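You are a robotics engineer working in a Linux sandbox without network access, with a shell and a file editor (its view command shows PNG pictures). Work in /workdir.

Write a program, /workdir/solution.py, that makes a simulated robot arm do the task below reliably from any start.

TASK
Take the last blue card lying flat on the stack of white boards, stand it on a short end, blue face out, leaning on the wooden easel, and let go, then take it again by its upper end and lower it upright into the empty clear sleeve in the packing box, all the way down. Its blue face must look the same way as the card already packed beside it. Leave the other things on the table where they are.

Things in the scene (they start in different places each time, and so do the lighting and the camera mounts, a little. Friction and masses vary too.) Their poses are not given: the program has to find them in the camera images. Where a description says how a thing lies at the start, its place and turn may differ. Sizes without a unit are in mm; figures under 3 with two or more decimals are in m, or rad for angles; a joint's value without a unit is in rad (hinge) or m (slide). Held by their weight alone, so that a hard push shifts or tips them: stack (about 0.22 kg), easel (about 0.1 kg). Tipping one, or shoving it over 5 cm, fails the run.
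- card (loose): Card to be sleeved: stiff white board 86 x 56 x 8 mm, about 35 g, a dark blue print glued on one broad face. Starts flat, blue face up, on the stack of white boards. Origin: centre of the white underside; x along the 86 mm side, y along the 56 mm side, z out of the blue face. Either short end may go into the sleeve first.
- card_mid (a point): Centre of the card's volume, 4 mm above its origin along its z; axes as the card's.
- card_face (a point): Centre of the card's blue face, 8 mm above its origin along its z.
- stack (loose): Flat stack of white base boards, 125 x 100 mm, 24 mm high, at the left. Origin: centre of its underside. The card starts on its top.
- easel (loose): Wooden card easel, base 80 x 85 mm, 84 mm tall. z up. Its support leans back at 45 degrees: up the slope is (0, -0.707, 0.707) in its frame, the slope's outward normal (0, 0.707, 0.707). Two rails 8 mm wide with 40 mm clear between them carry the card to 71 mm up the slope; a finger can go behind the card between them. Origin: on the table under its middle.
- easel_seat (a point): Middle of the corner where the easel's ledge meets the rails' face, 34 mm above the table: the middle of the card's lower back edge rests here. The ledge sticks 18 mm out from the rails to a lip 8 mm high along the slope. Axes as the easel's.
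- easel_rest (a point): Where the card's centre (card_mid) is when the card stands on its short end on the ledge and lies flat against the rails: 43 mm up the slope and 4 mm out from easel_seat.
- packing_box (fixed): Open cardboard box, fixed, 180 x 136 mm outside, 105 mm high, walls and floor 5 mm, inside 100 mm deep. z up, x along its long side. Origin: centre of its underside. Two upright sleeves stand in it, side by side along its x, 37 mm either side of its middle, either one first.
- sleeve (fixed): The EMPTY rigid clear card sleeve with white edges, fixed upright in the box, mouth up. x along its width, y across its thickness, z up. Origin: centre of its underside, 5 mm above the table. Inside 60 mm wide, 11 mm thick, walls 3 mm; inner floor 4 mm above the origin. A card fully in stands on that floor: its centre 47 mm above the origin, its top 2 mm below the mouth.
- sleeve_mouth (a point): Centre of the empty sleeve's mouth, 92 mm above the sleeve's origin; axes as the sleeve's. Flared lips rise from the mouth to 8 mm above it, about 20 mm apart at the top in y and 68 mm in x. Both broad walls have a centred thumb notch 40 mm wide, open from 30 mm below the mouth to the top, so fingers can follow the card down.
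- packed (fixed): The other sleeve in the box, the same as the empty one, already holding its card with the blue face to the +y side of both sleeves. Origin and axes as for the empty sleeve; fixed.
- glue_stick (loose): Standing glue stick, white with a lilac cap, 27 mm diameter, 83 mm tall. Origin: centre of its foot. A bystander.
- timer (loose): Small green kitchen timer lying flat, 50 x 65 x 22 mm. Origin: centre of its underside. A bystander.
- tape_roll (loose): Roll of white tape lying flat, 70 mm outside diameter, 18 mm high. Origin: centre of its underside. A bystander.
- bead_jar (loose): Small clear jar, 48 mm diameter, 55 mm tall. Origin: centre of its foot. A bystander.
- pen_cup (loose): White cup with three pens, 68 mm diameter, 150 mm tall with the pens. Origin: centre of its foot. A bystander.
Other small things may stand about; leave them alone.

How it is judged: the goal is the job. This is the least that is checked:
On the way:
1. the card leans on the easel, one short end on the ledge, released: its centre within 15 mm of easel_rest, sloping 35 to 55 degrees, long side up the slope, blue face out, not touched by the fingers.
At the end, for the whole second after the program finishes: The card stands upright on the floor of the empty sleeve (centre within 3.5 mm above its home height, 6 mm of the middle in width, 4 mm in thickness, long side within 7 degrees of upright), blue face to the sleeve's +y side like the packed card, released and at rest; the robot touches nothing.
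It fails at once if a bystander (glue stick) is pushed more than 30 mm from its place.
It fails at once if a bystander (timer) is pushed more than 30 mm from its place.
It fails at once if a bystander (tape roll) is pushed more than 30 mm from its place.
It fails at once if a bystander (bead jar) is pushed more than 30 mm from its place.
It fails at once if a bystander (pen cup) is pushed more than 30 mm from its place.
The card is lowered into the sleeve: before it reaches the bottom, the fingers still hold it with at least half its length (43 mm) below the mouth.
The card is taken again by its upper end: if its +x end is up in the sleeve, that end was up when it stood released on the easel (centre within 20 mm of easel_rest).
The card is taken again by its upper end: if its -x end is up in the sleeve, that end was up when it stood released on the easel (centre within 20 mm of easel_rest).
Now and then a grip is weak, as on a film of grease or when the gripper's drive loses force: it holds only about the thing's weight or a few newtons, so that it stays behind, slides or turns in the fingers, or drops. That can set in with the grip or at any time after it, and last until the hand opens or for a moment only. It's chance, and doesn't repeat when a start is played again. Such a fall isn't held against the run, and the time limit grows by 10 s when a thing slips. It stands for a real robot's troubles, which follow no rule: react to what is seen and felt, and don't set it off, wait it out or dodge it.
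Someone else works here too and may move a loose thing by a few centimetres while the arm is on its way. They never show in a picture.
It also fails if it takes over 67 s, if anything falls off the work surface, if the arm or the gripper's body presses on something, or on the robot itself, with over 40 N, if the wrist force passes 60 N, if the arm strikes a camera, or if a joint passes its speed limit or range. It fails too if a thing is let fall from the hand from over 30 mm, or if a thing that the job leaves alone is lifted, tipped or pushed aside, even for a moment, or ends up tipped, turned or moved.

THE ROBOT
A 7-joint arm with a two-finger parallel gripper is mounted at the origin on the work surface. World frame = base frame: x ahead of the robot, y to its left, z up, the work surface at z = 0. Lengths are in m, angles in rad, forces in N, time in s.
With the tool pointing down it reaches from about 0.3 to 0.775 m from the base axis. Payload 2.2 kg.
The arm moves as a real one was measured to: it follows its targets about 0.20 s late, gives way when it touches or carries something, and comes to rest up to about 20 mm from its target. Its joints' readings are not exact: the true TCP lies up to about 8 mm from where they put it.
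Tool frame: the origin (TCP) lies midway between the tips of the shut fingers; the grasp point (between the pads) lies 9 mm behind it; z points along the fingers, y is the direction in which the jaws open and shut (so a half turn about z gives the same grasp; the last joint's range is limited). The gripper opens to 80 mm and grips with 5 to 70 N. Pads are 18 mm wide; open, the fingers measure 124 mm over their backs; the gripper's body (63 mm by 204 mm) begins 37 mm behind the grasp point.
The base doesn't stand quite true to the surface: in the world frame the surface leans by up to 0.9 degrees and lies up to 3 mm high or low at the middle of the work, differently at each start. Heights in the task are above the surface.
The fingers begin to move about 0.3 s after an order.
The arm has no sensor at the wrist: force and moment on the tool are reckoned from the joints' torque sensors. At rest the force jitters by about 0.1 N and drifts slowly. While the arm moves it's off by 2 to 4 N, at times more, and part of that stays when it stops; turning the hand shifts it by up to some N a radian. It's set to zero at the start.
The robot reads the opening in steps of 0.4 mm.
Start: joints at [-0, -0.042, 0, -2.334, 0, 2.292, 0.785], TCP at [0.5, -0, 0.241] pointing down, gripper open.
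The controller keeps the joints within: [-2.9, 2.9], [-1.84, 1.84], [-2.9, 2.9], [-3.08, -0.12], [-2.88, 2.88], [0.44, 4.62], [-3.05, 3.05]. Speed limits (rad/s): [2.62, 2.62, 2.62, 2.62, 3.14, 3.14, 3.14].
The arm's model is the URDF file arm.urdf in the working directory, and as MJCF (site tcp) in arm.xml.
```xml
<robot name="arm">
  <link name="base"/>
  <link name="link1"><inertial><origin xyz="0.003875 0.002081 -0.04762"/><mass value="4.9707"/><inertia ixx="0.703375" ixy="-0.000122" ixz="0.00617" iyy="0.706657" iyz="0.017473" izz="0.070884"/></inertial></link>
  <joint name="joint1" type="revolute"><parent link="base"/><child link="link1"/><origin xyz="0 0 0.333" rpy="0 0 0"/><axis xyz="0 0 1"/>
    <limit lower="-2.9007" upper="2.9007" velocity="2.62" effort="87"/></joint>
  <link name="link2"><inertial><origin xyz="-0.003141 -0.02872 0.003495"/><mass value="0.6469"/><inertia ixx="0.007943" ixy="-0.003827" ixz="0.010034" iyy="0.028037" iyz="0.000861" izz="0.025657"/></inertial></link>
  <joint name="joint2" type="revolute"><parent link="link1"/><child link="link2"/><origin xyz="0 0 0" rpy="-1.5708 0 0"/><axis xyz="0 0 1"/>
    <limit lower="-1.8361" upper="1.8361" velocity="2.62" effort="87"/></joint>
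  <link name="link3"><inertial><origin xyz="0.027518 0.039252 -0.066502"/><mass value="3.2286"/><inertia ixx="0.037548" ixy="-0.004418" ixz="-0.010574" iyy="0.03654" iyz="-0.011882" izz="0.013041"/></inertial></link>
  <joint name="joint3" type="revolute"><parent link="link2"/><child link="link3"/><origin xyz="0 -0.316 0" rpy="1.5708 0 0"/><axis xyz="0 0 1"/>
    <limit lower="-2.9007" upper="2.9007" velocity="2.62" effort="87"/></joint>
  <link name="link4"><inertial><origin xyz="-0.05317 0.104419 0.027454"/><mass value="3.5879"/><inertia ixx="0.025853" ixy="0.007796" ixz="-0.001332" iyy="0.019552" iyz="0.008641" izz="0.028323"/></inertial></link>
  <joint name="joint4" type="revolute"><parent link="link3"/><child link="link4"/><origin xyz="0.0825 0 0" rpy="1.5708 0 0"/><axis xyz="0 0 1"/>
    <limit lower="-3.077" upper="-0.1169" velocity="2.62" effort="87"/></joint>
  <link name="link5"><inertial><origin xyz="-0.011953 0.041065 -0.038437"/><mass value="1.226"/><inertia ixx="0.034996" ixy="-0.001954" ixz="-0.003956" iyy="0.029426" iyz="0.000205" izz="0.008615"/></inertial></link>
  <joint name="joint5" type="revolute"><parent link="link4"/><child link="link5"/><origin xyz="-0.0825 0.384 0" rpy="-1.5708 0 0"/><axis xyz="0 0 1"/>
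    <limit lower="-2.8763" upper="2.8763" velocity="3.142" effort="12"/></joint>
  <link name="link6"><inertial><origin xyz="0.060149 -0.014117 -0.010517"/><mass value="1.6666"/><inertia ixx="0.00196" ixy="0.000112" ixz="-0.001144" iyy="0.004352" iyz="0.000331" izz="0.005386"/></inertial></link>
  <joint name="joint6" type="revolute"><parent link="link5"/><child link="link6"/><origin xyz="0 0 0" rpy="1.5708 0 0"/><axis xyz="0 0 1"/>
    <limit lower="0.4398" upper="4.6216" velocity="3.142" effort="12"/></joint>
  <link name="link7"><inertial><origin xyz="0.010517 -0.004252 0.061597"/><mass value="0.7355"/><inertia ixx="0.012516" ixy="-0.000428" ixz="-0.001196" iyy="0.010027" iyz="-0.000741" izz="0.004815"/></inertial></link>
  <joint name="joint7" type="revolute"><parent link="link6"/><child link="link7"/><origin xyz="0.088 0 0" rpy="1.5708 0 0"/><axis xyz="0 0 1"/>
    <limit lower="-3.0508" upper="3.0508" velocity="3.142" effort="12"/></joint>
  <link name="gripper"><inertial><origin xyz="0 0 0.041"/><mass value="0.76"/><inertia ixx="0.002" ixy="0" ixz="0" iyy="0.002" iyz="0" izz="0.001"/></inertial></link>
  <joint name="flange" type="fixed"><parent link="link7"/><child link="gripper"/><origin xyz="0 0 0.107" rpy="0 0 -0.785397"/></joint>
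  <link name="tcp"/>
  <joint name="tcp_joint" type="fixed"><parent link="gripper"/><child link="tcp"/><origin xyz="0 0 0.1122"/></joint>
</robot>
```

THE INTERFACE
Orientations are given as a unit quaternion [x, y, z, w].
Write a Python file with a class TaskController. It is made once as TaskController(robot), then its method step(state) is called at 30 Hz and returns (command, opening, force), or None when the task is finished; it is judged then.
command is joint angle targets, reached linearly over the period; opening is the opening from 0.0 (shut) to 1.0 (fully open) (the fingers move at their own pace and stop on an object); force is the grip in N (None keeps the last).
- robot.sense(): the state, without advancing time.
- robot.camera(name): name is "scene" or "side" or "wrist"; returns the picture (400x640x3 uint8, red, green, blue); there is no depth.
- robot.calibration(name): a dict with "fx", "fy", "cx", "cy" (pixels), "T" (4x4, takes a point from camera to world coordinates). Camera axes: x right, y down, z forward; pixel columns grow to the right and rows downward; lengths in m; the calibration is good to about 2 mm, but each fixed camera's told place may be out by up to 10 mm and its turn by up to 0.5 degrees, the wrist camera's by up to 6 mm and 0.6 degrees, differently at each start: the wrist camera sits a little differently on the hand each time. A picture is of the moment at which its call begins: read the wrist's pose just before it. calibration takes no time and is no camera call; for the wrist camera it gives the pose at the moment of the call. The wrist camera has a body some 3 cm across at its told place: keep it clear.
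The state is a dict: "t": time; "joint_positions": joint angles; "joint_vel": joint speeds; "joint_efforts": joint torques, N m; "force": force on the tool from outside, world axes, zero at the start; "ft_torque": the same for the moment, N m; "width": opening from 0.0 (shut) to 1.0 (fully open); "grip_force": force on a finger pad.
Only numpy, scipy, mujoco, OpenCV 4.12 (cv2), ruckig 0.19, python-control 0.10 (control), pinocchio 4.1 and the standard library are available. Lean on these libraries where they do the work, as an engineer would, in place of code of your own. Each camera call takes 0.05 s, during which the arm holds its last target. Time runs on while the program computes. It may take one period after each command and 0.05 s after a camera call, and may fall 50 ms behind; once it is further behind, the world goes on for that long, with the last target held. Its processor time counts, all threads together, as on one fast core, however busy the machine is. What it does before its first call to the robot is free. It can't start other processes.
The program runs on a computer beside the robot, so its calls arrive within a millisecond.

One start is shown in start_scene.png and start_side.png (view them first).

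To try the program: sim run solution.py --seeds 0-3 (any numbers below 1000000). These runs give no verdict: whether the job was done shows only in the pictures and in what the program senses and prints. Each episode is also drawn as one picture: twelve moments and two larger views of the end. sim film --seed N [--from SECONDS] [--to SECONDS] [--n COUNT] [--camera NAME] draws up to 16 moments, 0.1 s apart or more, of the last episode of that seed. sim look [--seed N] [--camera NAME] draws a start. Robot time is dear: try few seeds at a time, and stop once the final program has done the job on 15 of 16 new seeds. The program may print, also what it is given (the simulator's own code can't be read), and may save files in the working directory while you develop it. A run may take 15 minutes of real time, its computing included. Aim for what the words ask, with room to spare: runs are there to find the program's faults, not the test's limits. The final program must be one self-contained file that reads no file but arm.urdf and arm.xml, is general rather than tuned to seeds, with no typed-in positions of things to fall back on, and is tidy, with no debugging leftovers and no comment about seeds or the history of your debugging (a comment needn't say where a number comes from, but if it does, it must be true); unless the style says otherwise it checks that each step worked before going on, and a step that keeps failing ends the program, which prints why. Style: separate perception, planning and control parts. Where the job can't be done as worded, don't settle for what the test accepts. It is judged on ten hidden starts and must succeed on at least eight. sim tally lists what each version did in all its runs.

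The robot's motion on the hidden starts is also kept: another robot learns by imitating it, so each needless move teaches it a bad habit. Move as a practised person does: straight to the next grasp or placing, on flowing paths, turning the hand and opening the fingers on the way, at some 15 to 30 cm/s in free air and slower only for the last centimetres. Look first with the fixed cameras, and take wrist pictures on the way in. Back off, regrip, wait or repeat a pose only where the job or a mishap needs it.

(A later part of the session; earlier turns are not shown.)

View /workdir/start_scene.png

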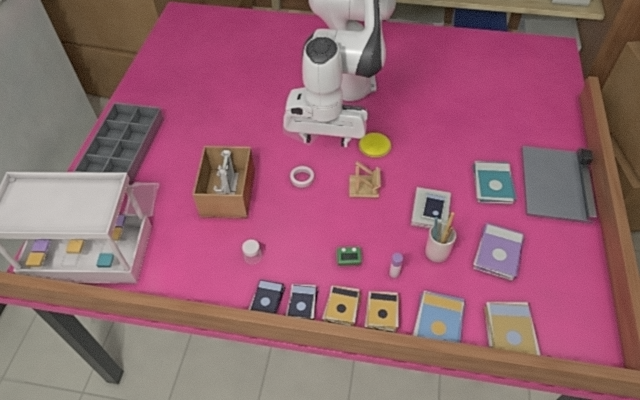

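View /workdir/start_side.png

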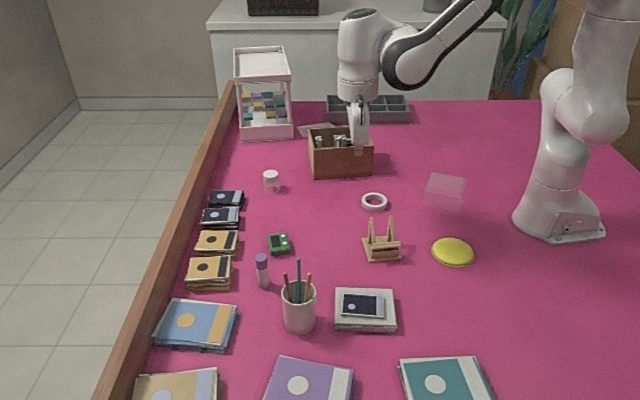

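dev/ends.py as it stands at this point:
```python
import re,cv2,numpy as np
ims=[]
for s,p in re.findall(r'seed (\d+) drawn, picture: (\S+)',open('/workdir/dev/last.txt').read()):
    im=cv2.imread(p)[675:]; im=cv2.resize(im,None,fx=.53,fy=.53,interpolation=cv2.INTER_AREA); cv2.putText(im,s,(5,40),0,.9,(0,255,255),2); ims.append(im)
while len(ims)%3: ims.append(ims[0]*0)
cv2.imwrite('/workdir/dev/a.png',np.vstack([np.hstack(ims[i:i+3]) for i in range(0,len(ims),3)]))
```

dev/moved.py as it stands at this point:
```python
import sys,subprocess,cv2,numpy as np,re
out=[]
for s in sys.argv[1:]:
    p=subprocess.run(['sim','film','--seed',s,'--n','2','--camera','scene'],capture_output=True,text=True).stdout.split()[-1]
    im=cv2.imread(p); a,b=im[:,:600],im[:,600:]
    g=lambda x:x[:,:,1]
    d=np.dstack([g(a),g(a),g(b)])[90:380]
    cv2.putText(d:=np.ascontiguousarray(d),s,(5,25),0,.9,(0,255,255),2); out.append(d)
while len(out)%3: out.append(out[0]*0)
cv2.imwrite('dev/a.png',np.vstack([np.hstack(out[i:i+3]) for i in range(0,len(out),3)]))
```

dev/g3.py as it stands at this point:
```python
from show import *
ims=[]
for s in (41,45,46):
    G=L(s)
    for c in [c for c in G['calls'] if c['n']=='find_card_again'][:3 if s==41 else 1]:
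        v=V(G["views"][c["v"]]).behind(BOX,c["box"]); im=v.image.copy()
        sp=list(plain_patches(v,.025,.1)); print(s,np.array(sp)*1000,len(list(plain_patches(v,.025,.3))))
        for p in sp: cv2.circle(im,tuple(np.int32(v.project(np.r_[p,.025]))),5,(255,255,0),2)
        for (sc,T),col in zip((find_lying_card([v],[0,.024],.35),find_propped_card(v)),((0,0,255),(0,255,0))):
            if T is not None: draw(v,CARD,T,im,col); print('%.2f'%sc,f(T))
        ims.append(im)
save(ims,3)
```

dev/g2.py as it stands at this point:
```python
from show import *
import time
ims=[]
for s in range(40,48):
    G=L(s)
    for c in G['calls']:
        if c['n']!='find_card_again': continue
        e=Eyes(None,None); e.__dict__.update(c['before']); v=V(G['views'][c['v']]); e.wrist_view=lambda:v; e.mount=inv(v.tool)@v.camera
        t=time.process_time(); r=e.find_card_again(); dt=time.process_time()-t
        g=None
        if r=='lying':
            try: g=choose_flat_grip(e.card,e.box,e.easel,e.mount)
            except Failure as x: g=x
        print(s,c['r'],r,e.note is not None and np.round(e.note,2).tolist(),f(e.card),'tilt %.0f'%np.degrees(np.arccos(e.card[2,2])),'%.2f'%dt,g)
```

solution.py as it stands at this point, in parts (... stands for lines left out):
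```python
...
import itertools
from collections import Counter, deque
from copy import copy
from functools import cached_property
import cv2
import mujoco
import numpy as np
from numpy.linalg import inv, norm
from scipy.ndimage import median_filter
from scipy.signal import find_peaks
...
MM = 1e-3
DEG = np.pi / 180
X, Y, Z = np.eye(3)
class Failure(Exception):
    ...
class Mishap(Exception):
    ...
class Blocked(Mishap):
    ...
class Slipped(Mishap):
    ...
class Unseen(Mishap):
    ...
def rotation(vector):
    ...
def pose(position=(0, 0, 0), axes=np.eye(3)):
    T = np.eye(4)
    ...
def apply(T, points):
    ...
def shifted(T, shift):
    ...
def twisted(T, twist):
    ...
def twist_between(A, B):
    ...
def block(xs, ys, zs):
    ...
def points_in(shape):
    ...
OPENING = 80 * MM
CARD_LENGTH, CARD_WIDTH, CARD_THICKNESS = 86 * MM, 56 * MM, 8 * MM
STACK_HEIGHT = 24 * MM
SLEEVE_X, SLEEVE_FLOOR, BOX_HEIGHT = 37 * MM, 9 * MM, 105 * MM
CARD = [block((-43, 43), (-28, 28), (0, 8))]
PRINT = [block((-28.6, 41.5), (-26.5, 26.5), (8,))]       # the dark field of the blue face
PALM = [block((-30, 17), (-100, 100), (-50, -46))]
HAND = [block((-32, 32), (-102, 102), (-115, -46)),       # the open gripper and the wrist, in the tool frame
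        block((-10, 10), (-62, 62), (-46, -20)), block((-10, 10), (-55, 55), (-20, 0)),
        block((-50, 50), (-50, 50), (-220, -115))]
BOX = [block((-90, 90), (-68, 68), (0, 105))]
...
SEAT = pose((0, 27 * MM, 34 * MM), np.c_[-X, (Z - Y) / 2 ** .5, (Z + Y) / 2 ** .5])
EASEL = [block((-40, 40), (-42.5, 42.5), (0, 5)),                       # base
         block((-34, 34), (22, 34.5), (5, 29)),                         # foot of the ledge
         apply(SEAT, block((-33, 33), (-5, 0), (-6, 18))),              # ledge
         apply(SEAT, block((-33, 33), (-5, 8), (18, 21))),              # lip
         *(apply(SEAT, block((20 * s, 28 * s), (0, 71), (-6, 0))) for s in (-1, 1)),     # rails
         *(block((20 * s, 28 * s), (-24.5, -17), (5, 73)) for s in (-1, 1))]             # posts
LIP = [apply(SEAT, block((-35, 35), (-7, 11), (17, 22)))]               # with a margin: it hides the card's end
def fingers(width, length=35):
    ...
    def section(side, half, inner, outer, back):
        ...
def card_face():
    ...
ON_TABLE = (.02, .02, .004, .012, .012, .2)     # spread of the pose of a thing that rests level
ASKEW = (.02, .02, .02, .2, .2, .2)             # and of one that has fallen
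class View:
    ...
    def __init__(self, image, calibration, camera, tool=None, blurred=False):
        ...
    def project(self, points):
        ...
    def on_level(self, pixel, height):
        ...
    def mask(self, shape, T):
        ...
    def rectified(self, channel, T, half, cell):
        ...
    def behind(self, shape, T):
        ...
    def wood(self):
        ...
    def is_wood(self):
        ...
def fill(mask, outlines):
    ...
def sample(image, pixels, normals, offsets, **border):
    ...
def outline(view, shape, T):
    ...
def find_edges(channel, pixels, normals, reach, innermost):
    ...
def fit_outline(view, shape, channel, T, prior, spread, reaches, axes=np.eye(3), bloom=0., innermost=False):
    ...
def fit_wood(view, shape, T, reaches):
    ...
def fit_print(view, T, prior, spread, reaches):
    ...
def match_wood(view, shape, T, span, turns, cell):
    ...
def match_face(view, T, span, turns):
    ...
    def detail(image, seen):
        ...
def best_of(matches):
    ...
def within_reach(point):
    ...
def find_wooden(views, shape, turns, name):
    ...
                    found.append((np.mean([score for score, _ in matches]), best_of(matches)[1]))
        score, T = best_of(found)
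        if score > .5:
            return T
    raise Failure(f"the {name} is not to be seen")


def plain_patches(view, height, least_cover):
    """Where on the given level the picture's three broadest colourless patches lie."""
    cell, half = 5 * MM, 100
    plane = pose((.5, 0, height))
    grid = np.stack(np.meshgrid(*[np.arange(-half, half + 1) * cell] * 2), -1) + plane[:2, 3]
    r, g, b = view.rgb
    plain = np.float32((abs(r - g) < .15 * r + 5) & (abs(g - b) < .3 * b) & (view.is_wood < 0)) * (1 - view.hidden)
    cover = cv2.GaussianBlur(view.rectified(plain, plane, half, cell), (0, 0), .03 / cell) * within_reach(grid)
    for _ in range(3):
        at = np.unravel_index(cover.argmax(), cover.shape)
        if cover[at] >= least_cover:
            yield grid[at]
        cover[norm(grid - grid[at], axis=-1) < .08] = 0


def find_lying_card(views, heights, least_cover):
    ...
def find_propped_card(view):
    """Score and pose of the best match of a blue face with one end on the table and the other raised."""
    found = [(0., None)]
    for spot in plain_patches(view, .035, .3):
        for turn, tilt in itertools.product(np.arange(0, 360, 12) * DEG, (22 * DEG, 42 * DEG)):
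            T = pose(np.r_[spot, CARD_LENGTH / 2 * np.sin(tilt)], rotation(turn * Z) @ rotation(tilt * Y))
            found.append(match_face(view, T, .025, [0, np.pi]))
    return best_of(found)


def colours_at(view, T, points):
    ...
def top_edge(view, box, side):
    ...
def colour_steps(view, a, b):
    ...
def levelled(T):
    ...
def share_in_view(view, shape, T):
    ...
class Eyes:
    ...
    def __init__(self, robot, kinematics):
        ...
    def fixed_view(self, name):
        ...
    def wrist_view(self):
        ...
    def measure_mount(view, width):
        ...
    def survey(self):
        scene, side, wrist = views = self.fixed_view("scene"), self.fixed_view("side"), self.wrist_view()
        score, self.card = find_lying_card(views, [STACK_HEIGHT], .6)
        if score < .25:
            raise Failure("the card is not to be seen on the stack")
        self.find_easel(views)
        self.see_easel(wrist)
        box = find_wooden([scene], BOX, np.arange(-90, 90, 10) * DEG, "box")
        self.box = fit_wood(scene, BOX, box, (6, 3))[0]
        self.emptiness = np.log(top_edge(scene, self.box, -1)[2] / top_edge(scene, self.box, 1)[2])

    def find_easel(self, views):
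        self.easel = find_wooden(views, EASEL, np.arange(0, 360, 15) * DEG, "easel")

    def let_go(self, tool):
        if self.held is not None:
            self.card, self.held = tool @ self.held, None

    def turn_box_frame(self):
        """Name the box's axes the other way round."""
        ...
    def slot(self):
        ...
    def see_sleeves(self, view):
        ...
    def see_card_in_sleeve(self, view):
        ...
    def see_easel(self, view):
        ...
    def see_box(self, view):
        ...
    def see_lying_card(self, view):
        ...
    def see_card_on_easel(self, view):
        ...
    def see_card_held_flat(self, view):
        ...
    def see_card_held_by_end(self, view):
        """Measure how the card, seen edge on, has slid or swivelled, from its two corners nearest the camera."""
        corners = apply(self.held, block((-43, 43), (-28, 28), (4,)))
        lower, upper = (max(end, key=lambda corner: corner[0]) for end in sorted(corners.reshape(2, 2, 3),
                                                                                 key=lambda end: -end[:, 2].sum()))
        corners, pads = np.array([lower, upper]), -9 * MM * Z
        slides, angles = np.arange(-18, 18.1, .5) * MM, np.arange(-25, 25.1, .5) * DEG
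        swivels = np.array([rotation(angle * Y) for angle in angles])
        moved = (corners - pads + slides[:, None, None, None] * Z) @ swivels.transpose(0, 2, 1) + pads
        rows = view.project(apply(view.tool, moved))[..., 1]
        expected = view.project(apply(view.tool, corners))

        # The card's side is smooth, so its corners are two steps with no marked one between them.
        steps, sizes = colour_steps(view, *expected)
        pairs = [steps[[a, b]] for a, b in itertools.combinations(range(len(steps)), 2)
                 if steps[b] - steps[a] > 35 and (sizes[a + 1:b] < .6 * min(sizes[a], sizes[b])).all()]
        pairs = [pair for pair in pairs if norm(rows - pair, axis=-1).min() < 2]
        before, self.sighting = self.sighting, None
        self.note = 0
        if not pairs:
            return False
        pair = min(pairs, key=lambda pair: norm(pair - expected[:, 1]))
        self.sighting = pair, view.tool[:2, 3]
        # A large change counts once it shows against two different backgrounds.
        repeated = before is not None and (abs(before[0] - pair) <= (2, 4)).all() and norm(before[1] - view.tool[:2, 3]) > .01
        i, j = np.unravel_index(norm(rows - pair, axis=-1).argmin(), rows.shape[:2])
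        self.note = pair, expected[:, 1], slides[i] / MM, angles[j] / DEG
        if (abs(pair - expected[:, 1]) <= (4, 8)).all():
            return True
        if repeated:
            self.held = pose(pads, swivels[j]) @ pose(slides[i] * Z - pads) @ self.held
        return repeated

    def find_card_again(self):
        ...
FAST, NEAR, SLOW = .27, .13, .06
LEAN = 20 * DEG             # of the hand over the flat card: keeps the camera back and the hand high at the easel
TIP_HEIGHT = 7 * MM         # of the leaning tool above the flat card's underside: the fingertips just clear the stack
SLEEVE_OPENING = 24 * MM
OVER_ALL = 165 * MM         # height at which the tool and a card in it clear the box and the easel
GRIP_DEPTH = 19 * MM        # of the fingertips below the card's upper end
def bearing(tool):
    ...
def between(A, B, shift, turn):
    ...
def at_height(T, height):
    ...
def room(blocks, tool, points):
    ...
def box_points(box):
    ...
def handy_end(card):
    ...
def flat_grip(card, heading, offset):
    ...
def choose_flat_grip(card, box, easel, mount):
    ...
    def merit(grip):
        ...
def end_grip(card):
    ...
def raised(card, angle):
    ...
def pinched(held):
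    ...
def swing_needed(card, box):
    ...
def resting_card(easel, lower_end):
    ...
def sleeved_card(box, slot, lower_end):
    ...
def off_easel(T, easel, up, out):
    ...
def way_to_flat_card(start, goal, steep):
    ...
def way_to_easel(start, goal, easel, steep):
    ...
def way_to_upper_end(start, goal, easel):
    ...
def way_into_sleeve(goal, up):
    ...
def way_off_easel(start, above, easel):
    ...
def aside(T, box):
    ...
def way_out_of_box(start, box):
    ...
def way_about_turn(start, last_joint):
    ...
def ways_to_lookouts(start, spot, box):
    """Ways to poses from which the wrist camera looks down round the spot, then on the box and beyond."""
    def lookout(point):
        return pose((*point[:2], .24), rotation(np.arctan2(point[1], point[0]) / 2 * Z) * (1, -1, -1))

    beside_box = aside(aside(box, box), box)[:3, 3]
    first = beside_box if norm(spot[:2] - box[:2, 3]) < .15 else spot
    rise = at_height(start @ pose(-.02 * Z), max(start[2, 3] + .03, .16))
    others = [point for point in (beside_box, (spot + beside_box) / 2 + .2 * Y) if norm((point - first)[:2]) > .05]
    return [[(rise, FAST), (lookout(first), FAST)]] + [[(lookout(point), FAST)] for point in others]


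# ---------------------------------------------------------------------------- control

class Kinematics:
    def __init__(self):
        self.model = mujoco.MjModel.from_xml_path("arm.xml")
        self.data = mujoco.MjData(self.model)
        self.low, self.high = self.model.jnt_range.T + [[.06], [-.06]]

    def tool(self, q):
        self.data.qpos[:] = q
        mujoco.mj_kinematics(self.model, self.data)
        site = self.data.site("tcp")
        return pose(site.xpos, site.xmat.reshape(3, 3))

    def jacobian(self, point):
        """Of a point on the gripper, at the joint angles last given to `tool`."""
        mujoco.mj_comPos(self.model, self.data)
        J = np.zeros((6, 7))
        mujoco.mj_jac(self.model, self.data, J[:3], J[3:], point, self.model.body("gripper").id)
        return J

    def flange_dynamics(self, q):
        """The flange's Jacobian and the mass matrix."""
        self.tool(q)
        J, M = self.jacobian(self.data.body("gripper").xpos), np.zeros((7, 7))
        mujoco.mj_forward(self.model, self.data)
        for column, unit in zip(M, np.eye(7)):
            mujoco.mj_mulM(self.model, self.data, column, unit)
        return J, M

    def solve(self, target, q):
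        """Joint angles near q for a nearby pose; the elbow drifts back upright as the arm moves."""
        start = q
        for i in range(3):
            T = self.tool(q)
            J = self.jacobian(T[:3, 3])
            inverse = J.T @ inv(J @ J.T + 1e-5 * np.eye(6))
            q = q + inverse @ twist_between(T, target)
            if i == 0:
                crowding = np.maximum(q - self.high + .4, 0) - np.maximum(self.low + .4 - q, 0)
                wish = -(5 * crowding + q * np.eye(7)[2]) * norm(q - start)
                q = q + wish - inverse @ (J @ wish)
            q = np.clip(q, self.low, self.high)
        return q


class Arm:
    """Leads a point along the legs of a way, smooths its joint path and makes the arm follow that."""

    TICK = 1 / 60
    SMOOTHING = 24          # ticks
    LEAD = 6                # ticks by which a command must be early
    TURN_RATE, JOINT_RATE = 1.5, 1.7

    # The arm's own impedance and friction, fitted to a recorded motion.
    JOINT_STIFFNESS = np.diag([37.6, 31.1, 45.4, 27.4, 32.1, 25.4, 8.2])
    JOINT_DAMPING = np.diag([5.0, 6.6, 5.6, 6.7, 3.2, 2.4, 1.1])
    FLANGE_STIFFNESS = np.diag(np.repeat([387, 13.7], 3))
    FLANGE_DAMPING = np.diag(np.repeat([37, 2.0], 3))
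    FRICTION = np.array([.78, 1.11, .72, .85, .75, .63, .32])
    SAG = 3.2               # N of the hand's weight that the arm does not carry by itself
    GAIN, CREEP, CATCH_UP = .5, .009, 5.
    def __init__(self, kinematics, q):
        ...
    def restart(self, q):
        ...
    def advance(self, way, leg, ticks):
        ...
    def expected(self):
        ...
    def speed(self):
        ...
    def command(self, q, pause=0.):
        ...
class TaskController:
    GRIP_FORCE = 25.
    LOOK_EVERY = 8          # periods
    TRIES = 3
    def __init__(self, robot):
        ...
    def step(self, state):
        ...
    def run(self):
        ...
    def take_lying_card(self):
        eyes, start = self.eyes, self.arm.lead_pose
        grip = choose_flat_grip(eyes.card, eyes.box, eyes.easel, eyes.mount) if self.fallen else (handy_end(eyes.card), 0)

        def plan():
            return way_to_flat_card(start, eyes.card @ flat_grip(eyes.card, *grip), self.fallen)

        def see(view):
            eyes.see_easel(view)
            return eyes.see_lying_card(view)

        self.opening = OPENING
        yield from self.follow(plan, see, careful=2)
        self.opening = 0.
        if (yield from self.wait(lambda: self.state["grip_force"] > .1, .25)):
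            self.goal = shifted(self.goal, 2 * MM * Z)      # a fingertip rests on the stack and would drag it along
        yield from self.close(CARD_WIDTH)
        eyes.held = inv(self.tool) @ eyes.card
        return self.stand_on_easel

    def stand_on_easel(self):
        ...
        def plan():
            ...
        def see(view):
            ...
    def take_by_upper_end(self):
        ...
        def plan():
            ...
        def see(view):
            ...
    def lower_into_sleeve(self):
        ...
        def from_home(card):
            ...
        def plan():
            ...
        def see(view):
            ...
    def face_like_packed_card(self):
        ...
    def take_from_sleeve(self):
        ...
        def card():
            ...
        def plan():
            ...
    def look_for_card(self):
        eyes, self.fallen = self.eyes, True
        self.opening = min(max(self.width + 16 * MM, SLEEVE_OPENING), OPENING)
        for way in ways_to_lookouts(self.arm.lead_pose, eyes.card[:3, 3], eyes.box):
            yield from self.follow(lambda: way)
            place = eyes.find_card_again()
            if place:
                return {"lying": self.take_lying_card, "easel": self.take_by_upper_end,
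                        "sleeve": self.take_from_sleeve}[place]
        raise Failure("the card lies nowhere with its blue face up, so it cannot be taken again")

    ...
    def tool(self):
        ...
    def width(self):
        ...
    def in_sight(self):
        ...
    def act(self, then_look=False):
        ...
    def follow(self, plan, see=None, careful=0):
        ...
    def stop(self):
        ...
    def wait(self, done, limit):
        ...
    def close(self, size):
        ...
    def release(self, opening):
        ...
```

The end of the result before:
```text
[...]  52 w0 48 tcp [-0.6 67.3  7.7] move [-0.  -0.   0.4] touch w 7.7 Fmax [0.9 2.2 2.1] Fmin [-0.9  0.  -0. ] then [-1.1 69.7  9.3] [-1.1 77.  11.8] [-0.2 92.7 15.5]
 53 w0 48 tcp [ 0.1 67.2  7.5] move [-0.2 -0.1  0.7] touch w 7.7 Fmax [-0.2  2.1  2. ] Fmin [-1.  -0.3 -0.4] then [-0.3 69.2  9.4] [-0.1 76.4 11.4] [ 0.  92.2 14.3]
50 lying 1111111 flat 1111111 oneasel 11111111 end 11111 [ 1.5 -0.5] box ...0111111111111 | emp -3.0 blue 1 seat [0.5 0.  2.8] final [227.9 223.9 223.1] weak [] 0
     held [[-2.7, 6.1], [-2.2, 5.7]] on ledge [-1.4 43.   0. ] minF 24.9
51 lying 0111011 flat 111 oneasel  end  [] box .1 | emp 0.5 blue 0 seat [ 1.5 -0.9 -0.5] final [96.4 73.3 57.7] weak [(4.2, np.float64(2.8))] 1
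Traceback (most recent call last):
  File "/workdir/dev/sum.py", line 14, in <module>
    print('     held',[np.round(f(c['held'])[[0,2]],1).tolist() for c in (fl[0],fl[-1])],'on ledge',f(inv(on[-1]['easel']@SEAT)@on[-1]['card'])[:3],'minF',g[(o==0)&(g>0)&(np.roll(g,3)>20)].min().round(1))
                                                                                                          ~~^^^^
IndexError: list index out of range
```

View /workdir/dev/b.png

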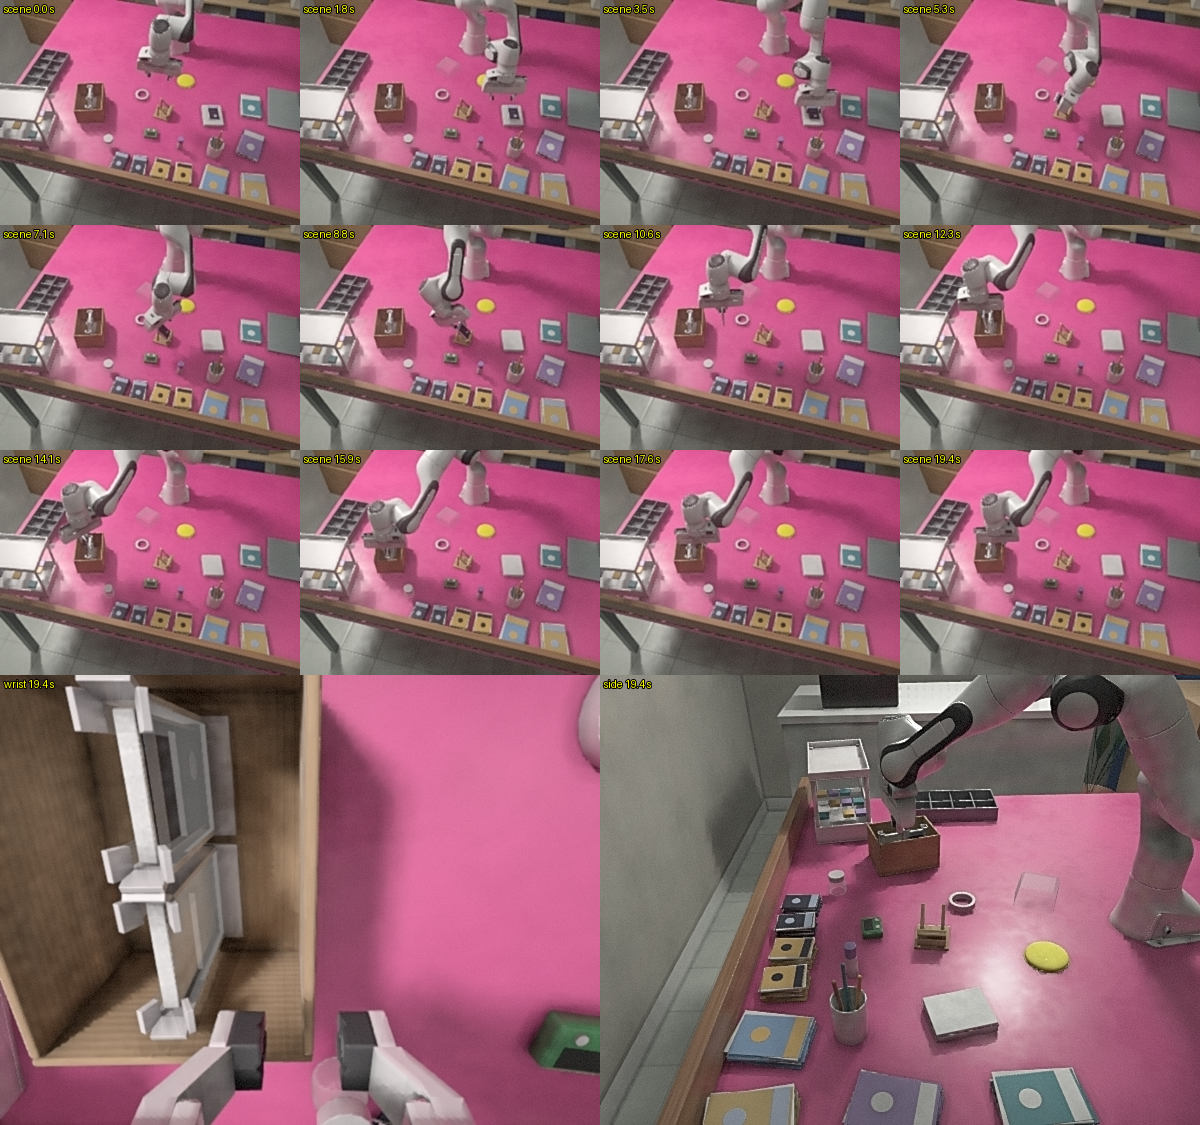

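```bash
cd /workdir && export OMP_NUM_THREADS=1; sed -i 's/for s in (41,45,46)/for s in map(int,sys.argv[1:])/; s/\[:3 if s==41 else 1\]//' dev/g3.py; python dev/g3.py 51 52 53
```

View /workdir/dev/v.png

```text
51 [[360. 500.]
 [475. 225.]
 [400. 430.]] 3
0.32 [418. 428.   0.   0.   0.   2.]
0.24 [440.1 414.8  20.2 -16.1 -17.9 -82.9]
51 [[475. 165.]
 [415. 220.]
 [445. -90.]] 1
0.29 [486.3 157.9  24.    0.    0.  -64. ]
0.23 [479.6 167.7  38.8  22.   38.  -57.2]
52 [[380. -90.]
 [480. 220.]
 [460. -90.]] 2
0.64 [367.3 -87.3   0.    0.    0.   22. ]
0.33 [369.4 -89.3  21.7  -4.6  21.7  23.7]
53 [[440. 330.]
 [625.   0.]
 [385. 390.]] 3
0.77 [621.9  -4.5   0.    0.    0.  154. ]
0.42 [622.9  -2.4  15.7 -29.8   6.3 153.4]
```

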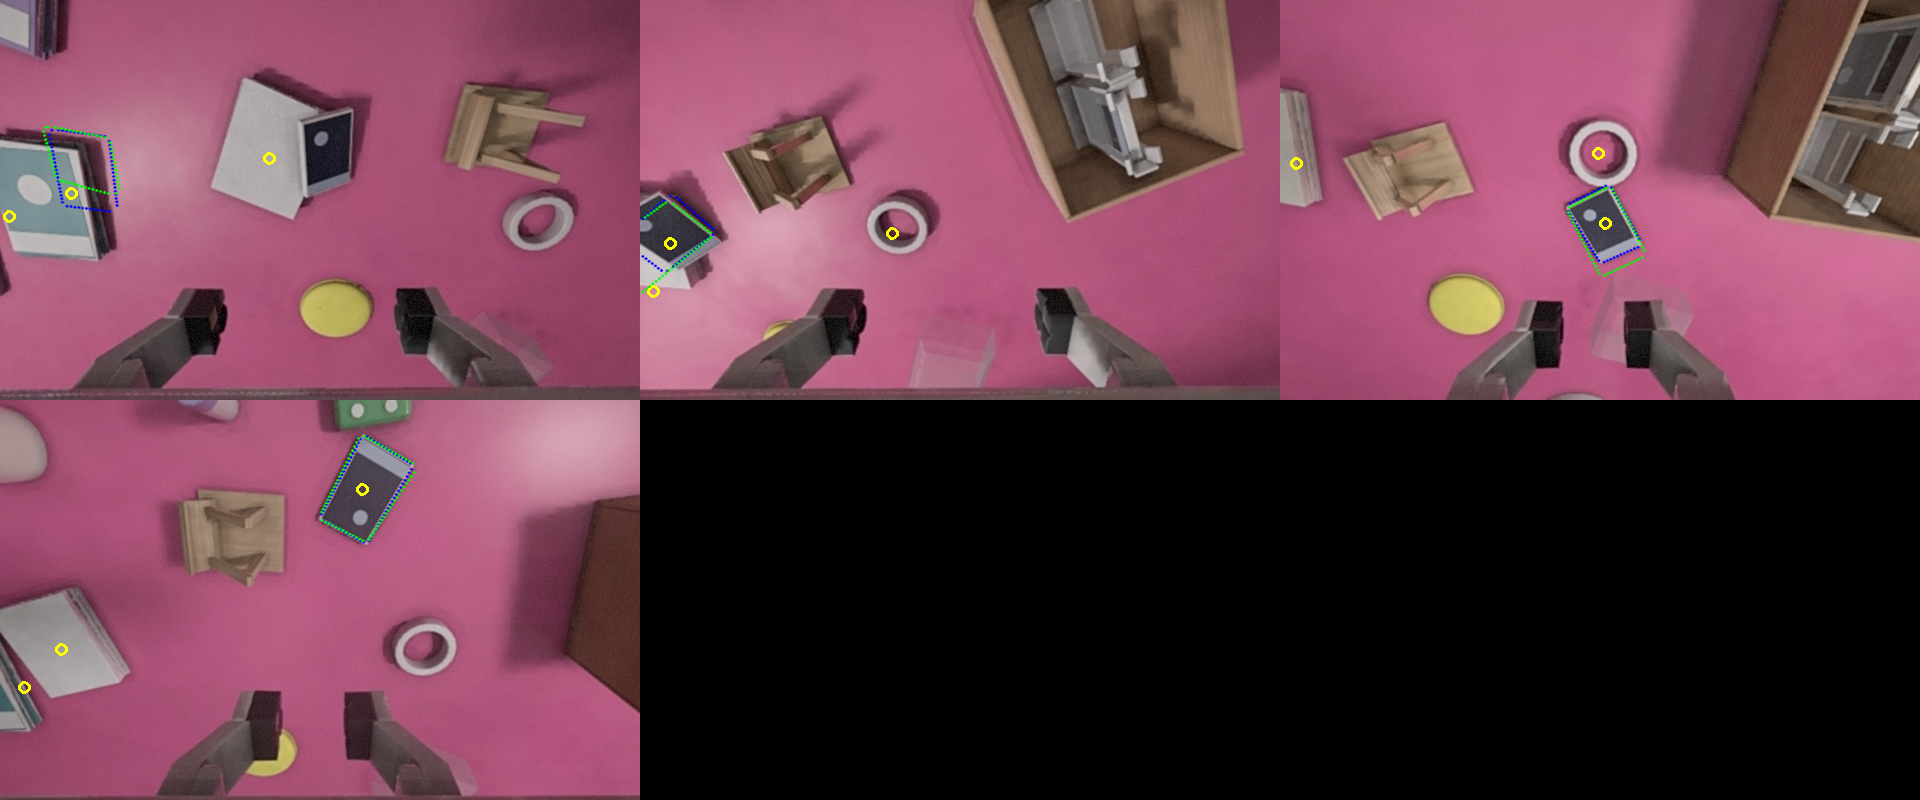

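```bash
cd /workdir && python - <<'E'
s=open('solution.py').read()
def R(a,b,n=1):
    global s
    assert s.count(a)==n,(a,s.count(a)); s=s.replace(a,b)
R("def plain_patches(view, height, least_cover):","def plain_patches(view, height, least_cover, brightest=np.inf):")
R("    plain = np.float32((abs(r - g) < .15 * r + 5) & (abs(g - b) < .3 * b) & (view.is_wood < 0)) * (1 - view.hidden)\n",
  "    plain = (abs(r - g) < .15 * r + 5) & (abs(g - b) < .3 * b) & (view.is_wood < 0) & (r < brightest)\n    plain = np.float32(plain) * (1 - view.hidden)\n")
R("plain_patches(view, .035, .3)","plain_patches(view, .035, .18, brightest=.6 * np.median(view.rgb[0]))")
open('solution.py','w').write(s)
E
export OMP_NUM_THREADS=1; sed -i 's/range(40,48)/list(range(40,46))+[47,51,52,53]/' dev/g2.py; python dev/g2.py | cut -c1-150
cp solution.py dev/with_notes.py; grep -v "self.note" dev/with_notes.py > solution.py; awk 'length>120{print FILENAME":"FNR": "length}' solution.py; python -m pyflakes solution.py 2>&1 | head; grep -n "note" solution.py; python - <<'E'
import re,ast
s=open('/workdir/solution.py').read(); t=ast.parse(s)
names={n.name for n in ast.walk(t) if isinstance(n,(ast.FunctionDef,ast.ClassDef))}|{n.id for n in ast.walk(t) if isinstance(n,ast.Name) and isinstance(n.ctx,ast.Store)}
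print([n for n in names if len(re.findall(r'\b%s\b'%n,s))<2])
for fn in ast.walk(t):
    if isinstance(fn,ast.FunctionDef):
        st={n.id for n in ast.walk(fn) if isinstance(n,ast.Name) and isinstance(n.ctx,ast.Store)}|{a.arg for a in fn.args.args}
        ld={n.id for n in ast.walk(fn) if isinstance(n,ast.Name) and isinstance(n.ctx,ast.Load)}
        if st-ld-{'_','self'}: print(fn.name,st-ld-{'_'})
E
```

```text
40 lying lying [0.29, 0.67, 0.67, 0.72, 1.0] [517.7 277.6  21.4  -9.1   2.8 -22.3] tilt 9 0.67 (array([ 0.9, -0.4, -0. ]), np.float64(0.0))
41 lying lying [0.17, 0.25, 0.58, 0.63, 1.0] [536.7  90.7  23.1 -30.7  33.5  77. ] tilt 42 0.58 (array([ 0.1,  0.7, -0.7]), np.float64(0.0))
42 lying lying [0.25, 0.76, 0.5, 0.76, 1.0] [473.  156.5  25.3  -2.9  -1.7  54.4] tilt 3 0.59 (array([0.6, 0.8, 0. ]), np.float64(0.0))
43 easel easel [0.55, 0.34, 0.37] [510.6  80.7  61.  -43.   29.9 103.5] tilt 45 0.49 None
43 easel easel [0.62, 0.24, 0.32] [512.3  79.   65.2 -43.1  30.2 103.2] tilt 45 0.52 None
44 None None [123.76000213623047, 97.54000091552734, 78.93000030517578] [ 603.  -173.   178.6  -57.1   76.3   56.9] tilt 90 0.21 None
44 None None False [ 603.  -173.   178.6  -57.1   76.3   56.9] tilt 90 0.28 None
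45 lying lying [0.04, 0.72, 0.41, 0.72, 1.0] [ 551.8 -199.6   -0.1   -2.3   -0.7   89. ] tilt 2 0.52 (array([-0., -1.,  0.]), np.float64(-0.028))
47 sleeve sleeve [196.27000427246094, 191.22000122070312, 190.27999877929688] [ 489.8 -334.7  131.2  -68.    70.8   67.6] tilt 91 0.05 None
51 None None False [484.  180.8  87.5  -8.4   6.6  15. ] tilt 11 0.26 None
51 None None [96.37999725341797, 73.33999633789062, 57.65999984741211] [484.  180.8  87.5  -8.4   6.6  15. ] tilt 11 0.45 None
52 lying lying [0.17, 0.64, 0.33, 0.67, 1.0] [363.7 -87.4  -6.2  -2.8   1.   22.6] tilt 3 0.60 (array([ 0.9,  0.4, -0. ]), np.float64(0.0))
53 lying lying [0.22, 0.77, 0.44, 0.82, 1.0] [621.9  -3.5   2.   -1.4  -2.3 154.1] tilt 2 0.66 (array([ 0.9, -0.4,  0. ]), np.float64(0.014))
solution.py:610: 126
solution.py:982: 122
['TaskController']
survey {'side'}
```

```bash
cd /workdir && python - <<'E'
s=open('solution.py').read()
def R(a,b,n=1):
    global s
    assert s.count(a)==n,(a,s.count(a)); s=s.replace(a,b)
R('''        repeated = before is not None and (abs(before[0] - pair) <= (2, 4)).all() and norm(before[1] - view.tool[:2, 3]) > .01
''','''        repeated = (before is not None and (abs(before[0] - pair) <= (2, 4)).all()
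                    and norm(before[1] - view.tool[:2, 3]) > .01)
''')
R('''        grip = choose_flat_grip(eyes.card, eyes.box, eyes.easel, eyes.mount) if self.fallen else (handy_end(eyes.card), 0)
''','''        grip = handy_end(eyes.card), 0
        if self.fallen:
            grip = choose_flat_grip(eyes.card, eyes.box, eyes.easel, eyes.mount)
''')
R("scene, side, wrist = views =","scene, _, wrist = views =")
R('''        self.find_easel(views)
''','''        self.easel = find_wooden(views, EASEL, np.arange(0, 360, 15) * DEG, "easel")
''')
R('''    def find_easel(self, views):
        self.easel = find_wooden(views, EASEL, np.arange(0, 360, 15) * DEG, "easel")

''','')
R("the card lies nowhere with its blue face up, so it cannot be taken again","the card is not to be seen lying blue face up, level or propped at one end")
R("        i, j = np.unravel_index(norm(rows - pair, axis=-1).argmin(), rows.shape[:2])\n","")
R("        if repeated:\n","        if repeated:\n            i, j = np.unravel_index(norm(rows - pair, axis=-1).argmin(), rows.shape[:2])\n")
R("    # The arm's own impedance and friction, fitted to a recorded motion.","    # The arm's own impedance and friction, fitted to recorded motion.")
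open('solution.py','w').write(s)
E
sim run solution.py --seeds 100-107 | tee dev/last.txt | grep -v drawn; python dev/ends.py; cp dev/a.png dev/c.png; python dev/moved.py $(seq 100 107)
```

View /workdir/dev/c.png

View /workdir/dev/a.png

```text
seed 100: ran (15.97 s, 0.42 s of it while the program computed)
  peaks (forces smoothed over 0.04 s; joint_speed as a share of its limit): {'wrist_N': 5.74, 'joint_speed': 0.6}
  printed:
    Done at 14.6 s: the card is in the sleeve.
seed 101: ran (15.75 s, 0.38 s of it while the program computed)
  peaks (forces smoothed over 0.04 s; joint_speed as a share of its limit): {'wrist_N': 2.32, 'joint_speed': 0.6}
  printed:
    Done at 14.4 s: the card is in the sleeve.
seed 102: ran (15.28 s, 0.37 s of it while the program computed)
  peaks (forces smoothed over 0.04 s; joint_speed as a share of its limit): {'wrist_N': 2.43, 'joint_speed': 0.61}; upsets: ['easel was moved 26 mm at 0.9 s']
  printed:
    Done at 13.9 s: the card is in the sleeve.
seed 103: ran (15.24 s, 0.42 s of it while the program computed)
  peaks (forces smoothed over 0.04 s; joint_speed as a share of its limit): {'wrist_N': 5.61, 'joint_speed': 0.61}; upsets: ['easel was moved 18 mm at 1.0 s']
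  printed:
    Done at 13.9 s: the card is in the sleeve.
seed 104: ran (15.67 s, 0.36 s of it while the program computed)
  peaks (forces smoothed over 0.04 s; joint_speed as a share of its limit): {'wrist_N': 4.92, 'joint_speed': 0.6}
  printed:
    Done at 14.3 s: the card is in the sleeve.
seed 105: ran (15.95 s, 0.4 s of it while the program computed)
  peaks (forces smoothed over 0.04 s; joint_speed as a share of its limit): {'wrist_N': 5.78, 'joint_speed': 0.6}; upsets: ['easel was moved 29 mm at 4.9 s']
  printed:
    Done at 14.6 s: the card is in the sleeve.
seed 106: ran (14.72 s, 0.44 s of it while the program computed)
  peaks (forces smoothed over 0.04 s; joint_speed as a share of its limit): {'wrist_N': 2.33, 'joint_speed': 0.6}
  printed:
    Done at 13.4 s: the card is in the sleeve.
seed 107: ran (14.51 s, 0.39 s of it while the program computed)
  peaks (forces smoothed over 0.04 s; joint_speed as a share of its limit): {'wrist_N': 4.65, 'joint_speed': 0.55}
  printed:
    Done at 13.2 s: the card is in the sleeve.
8 run
```

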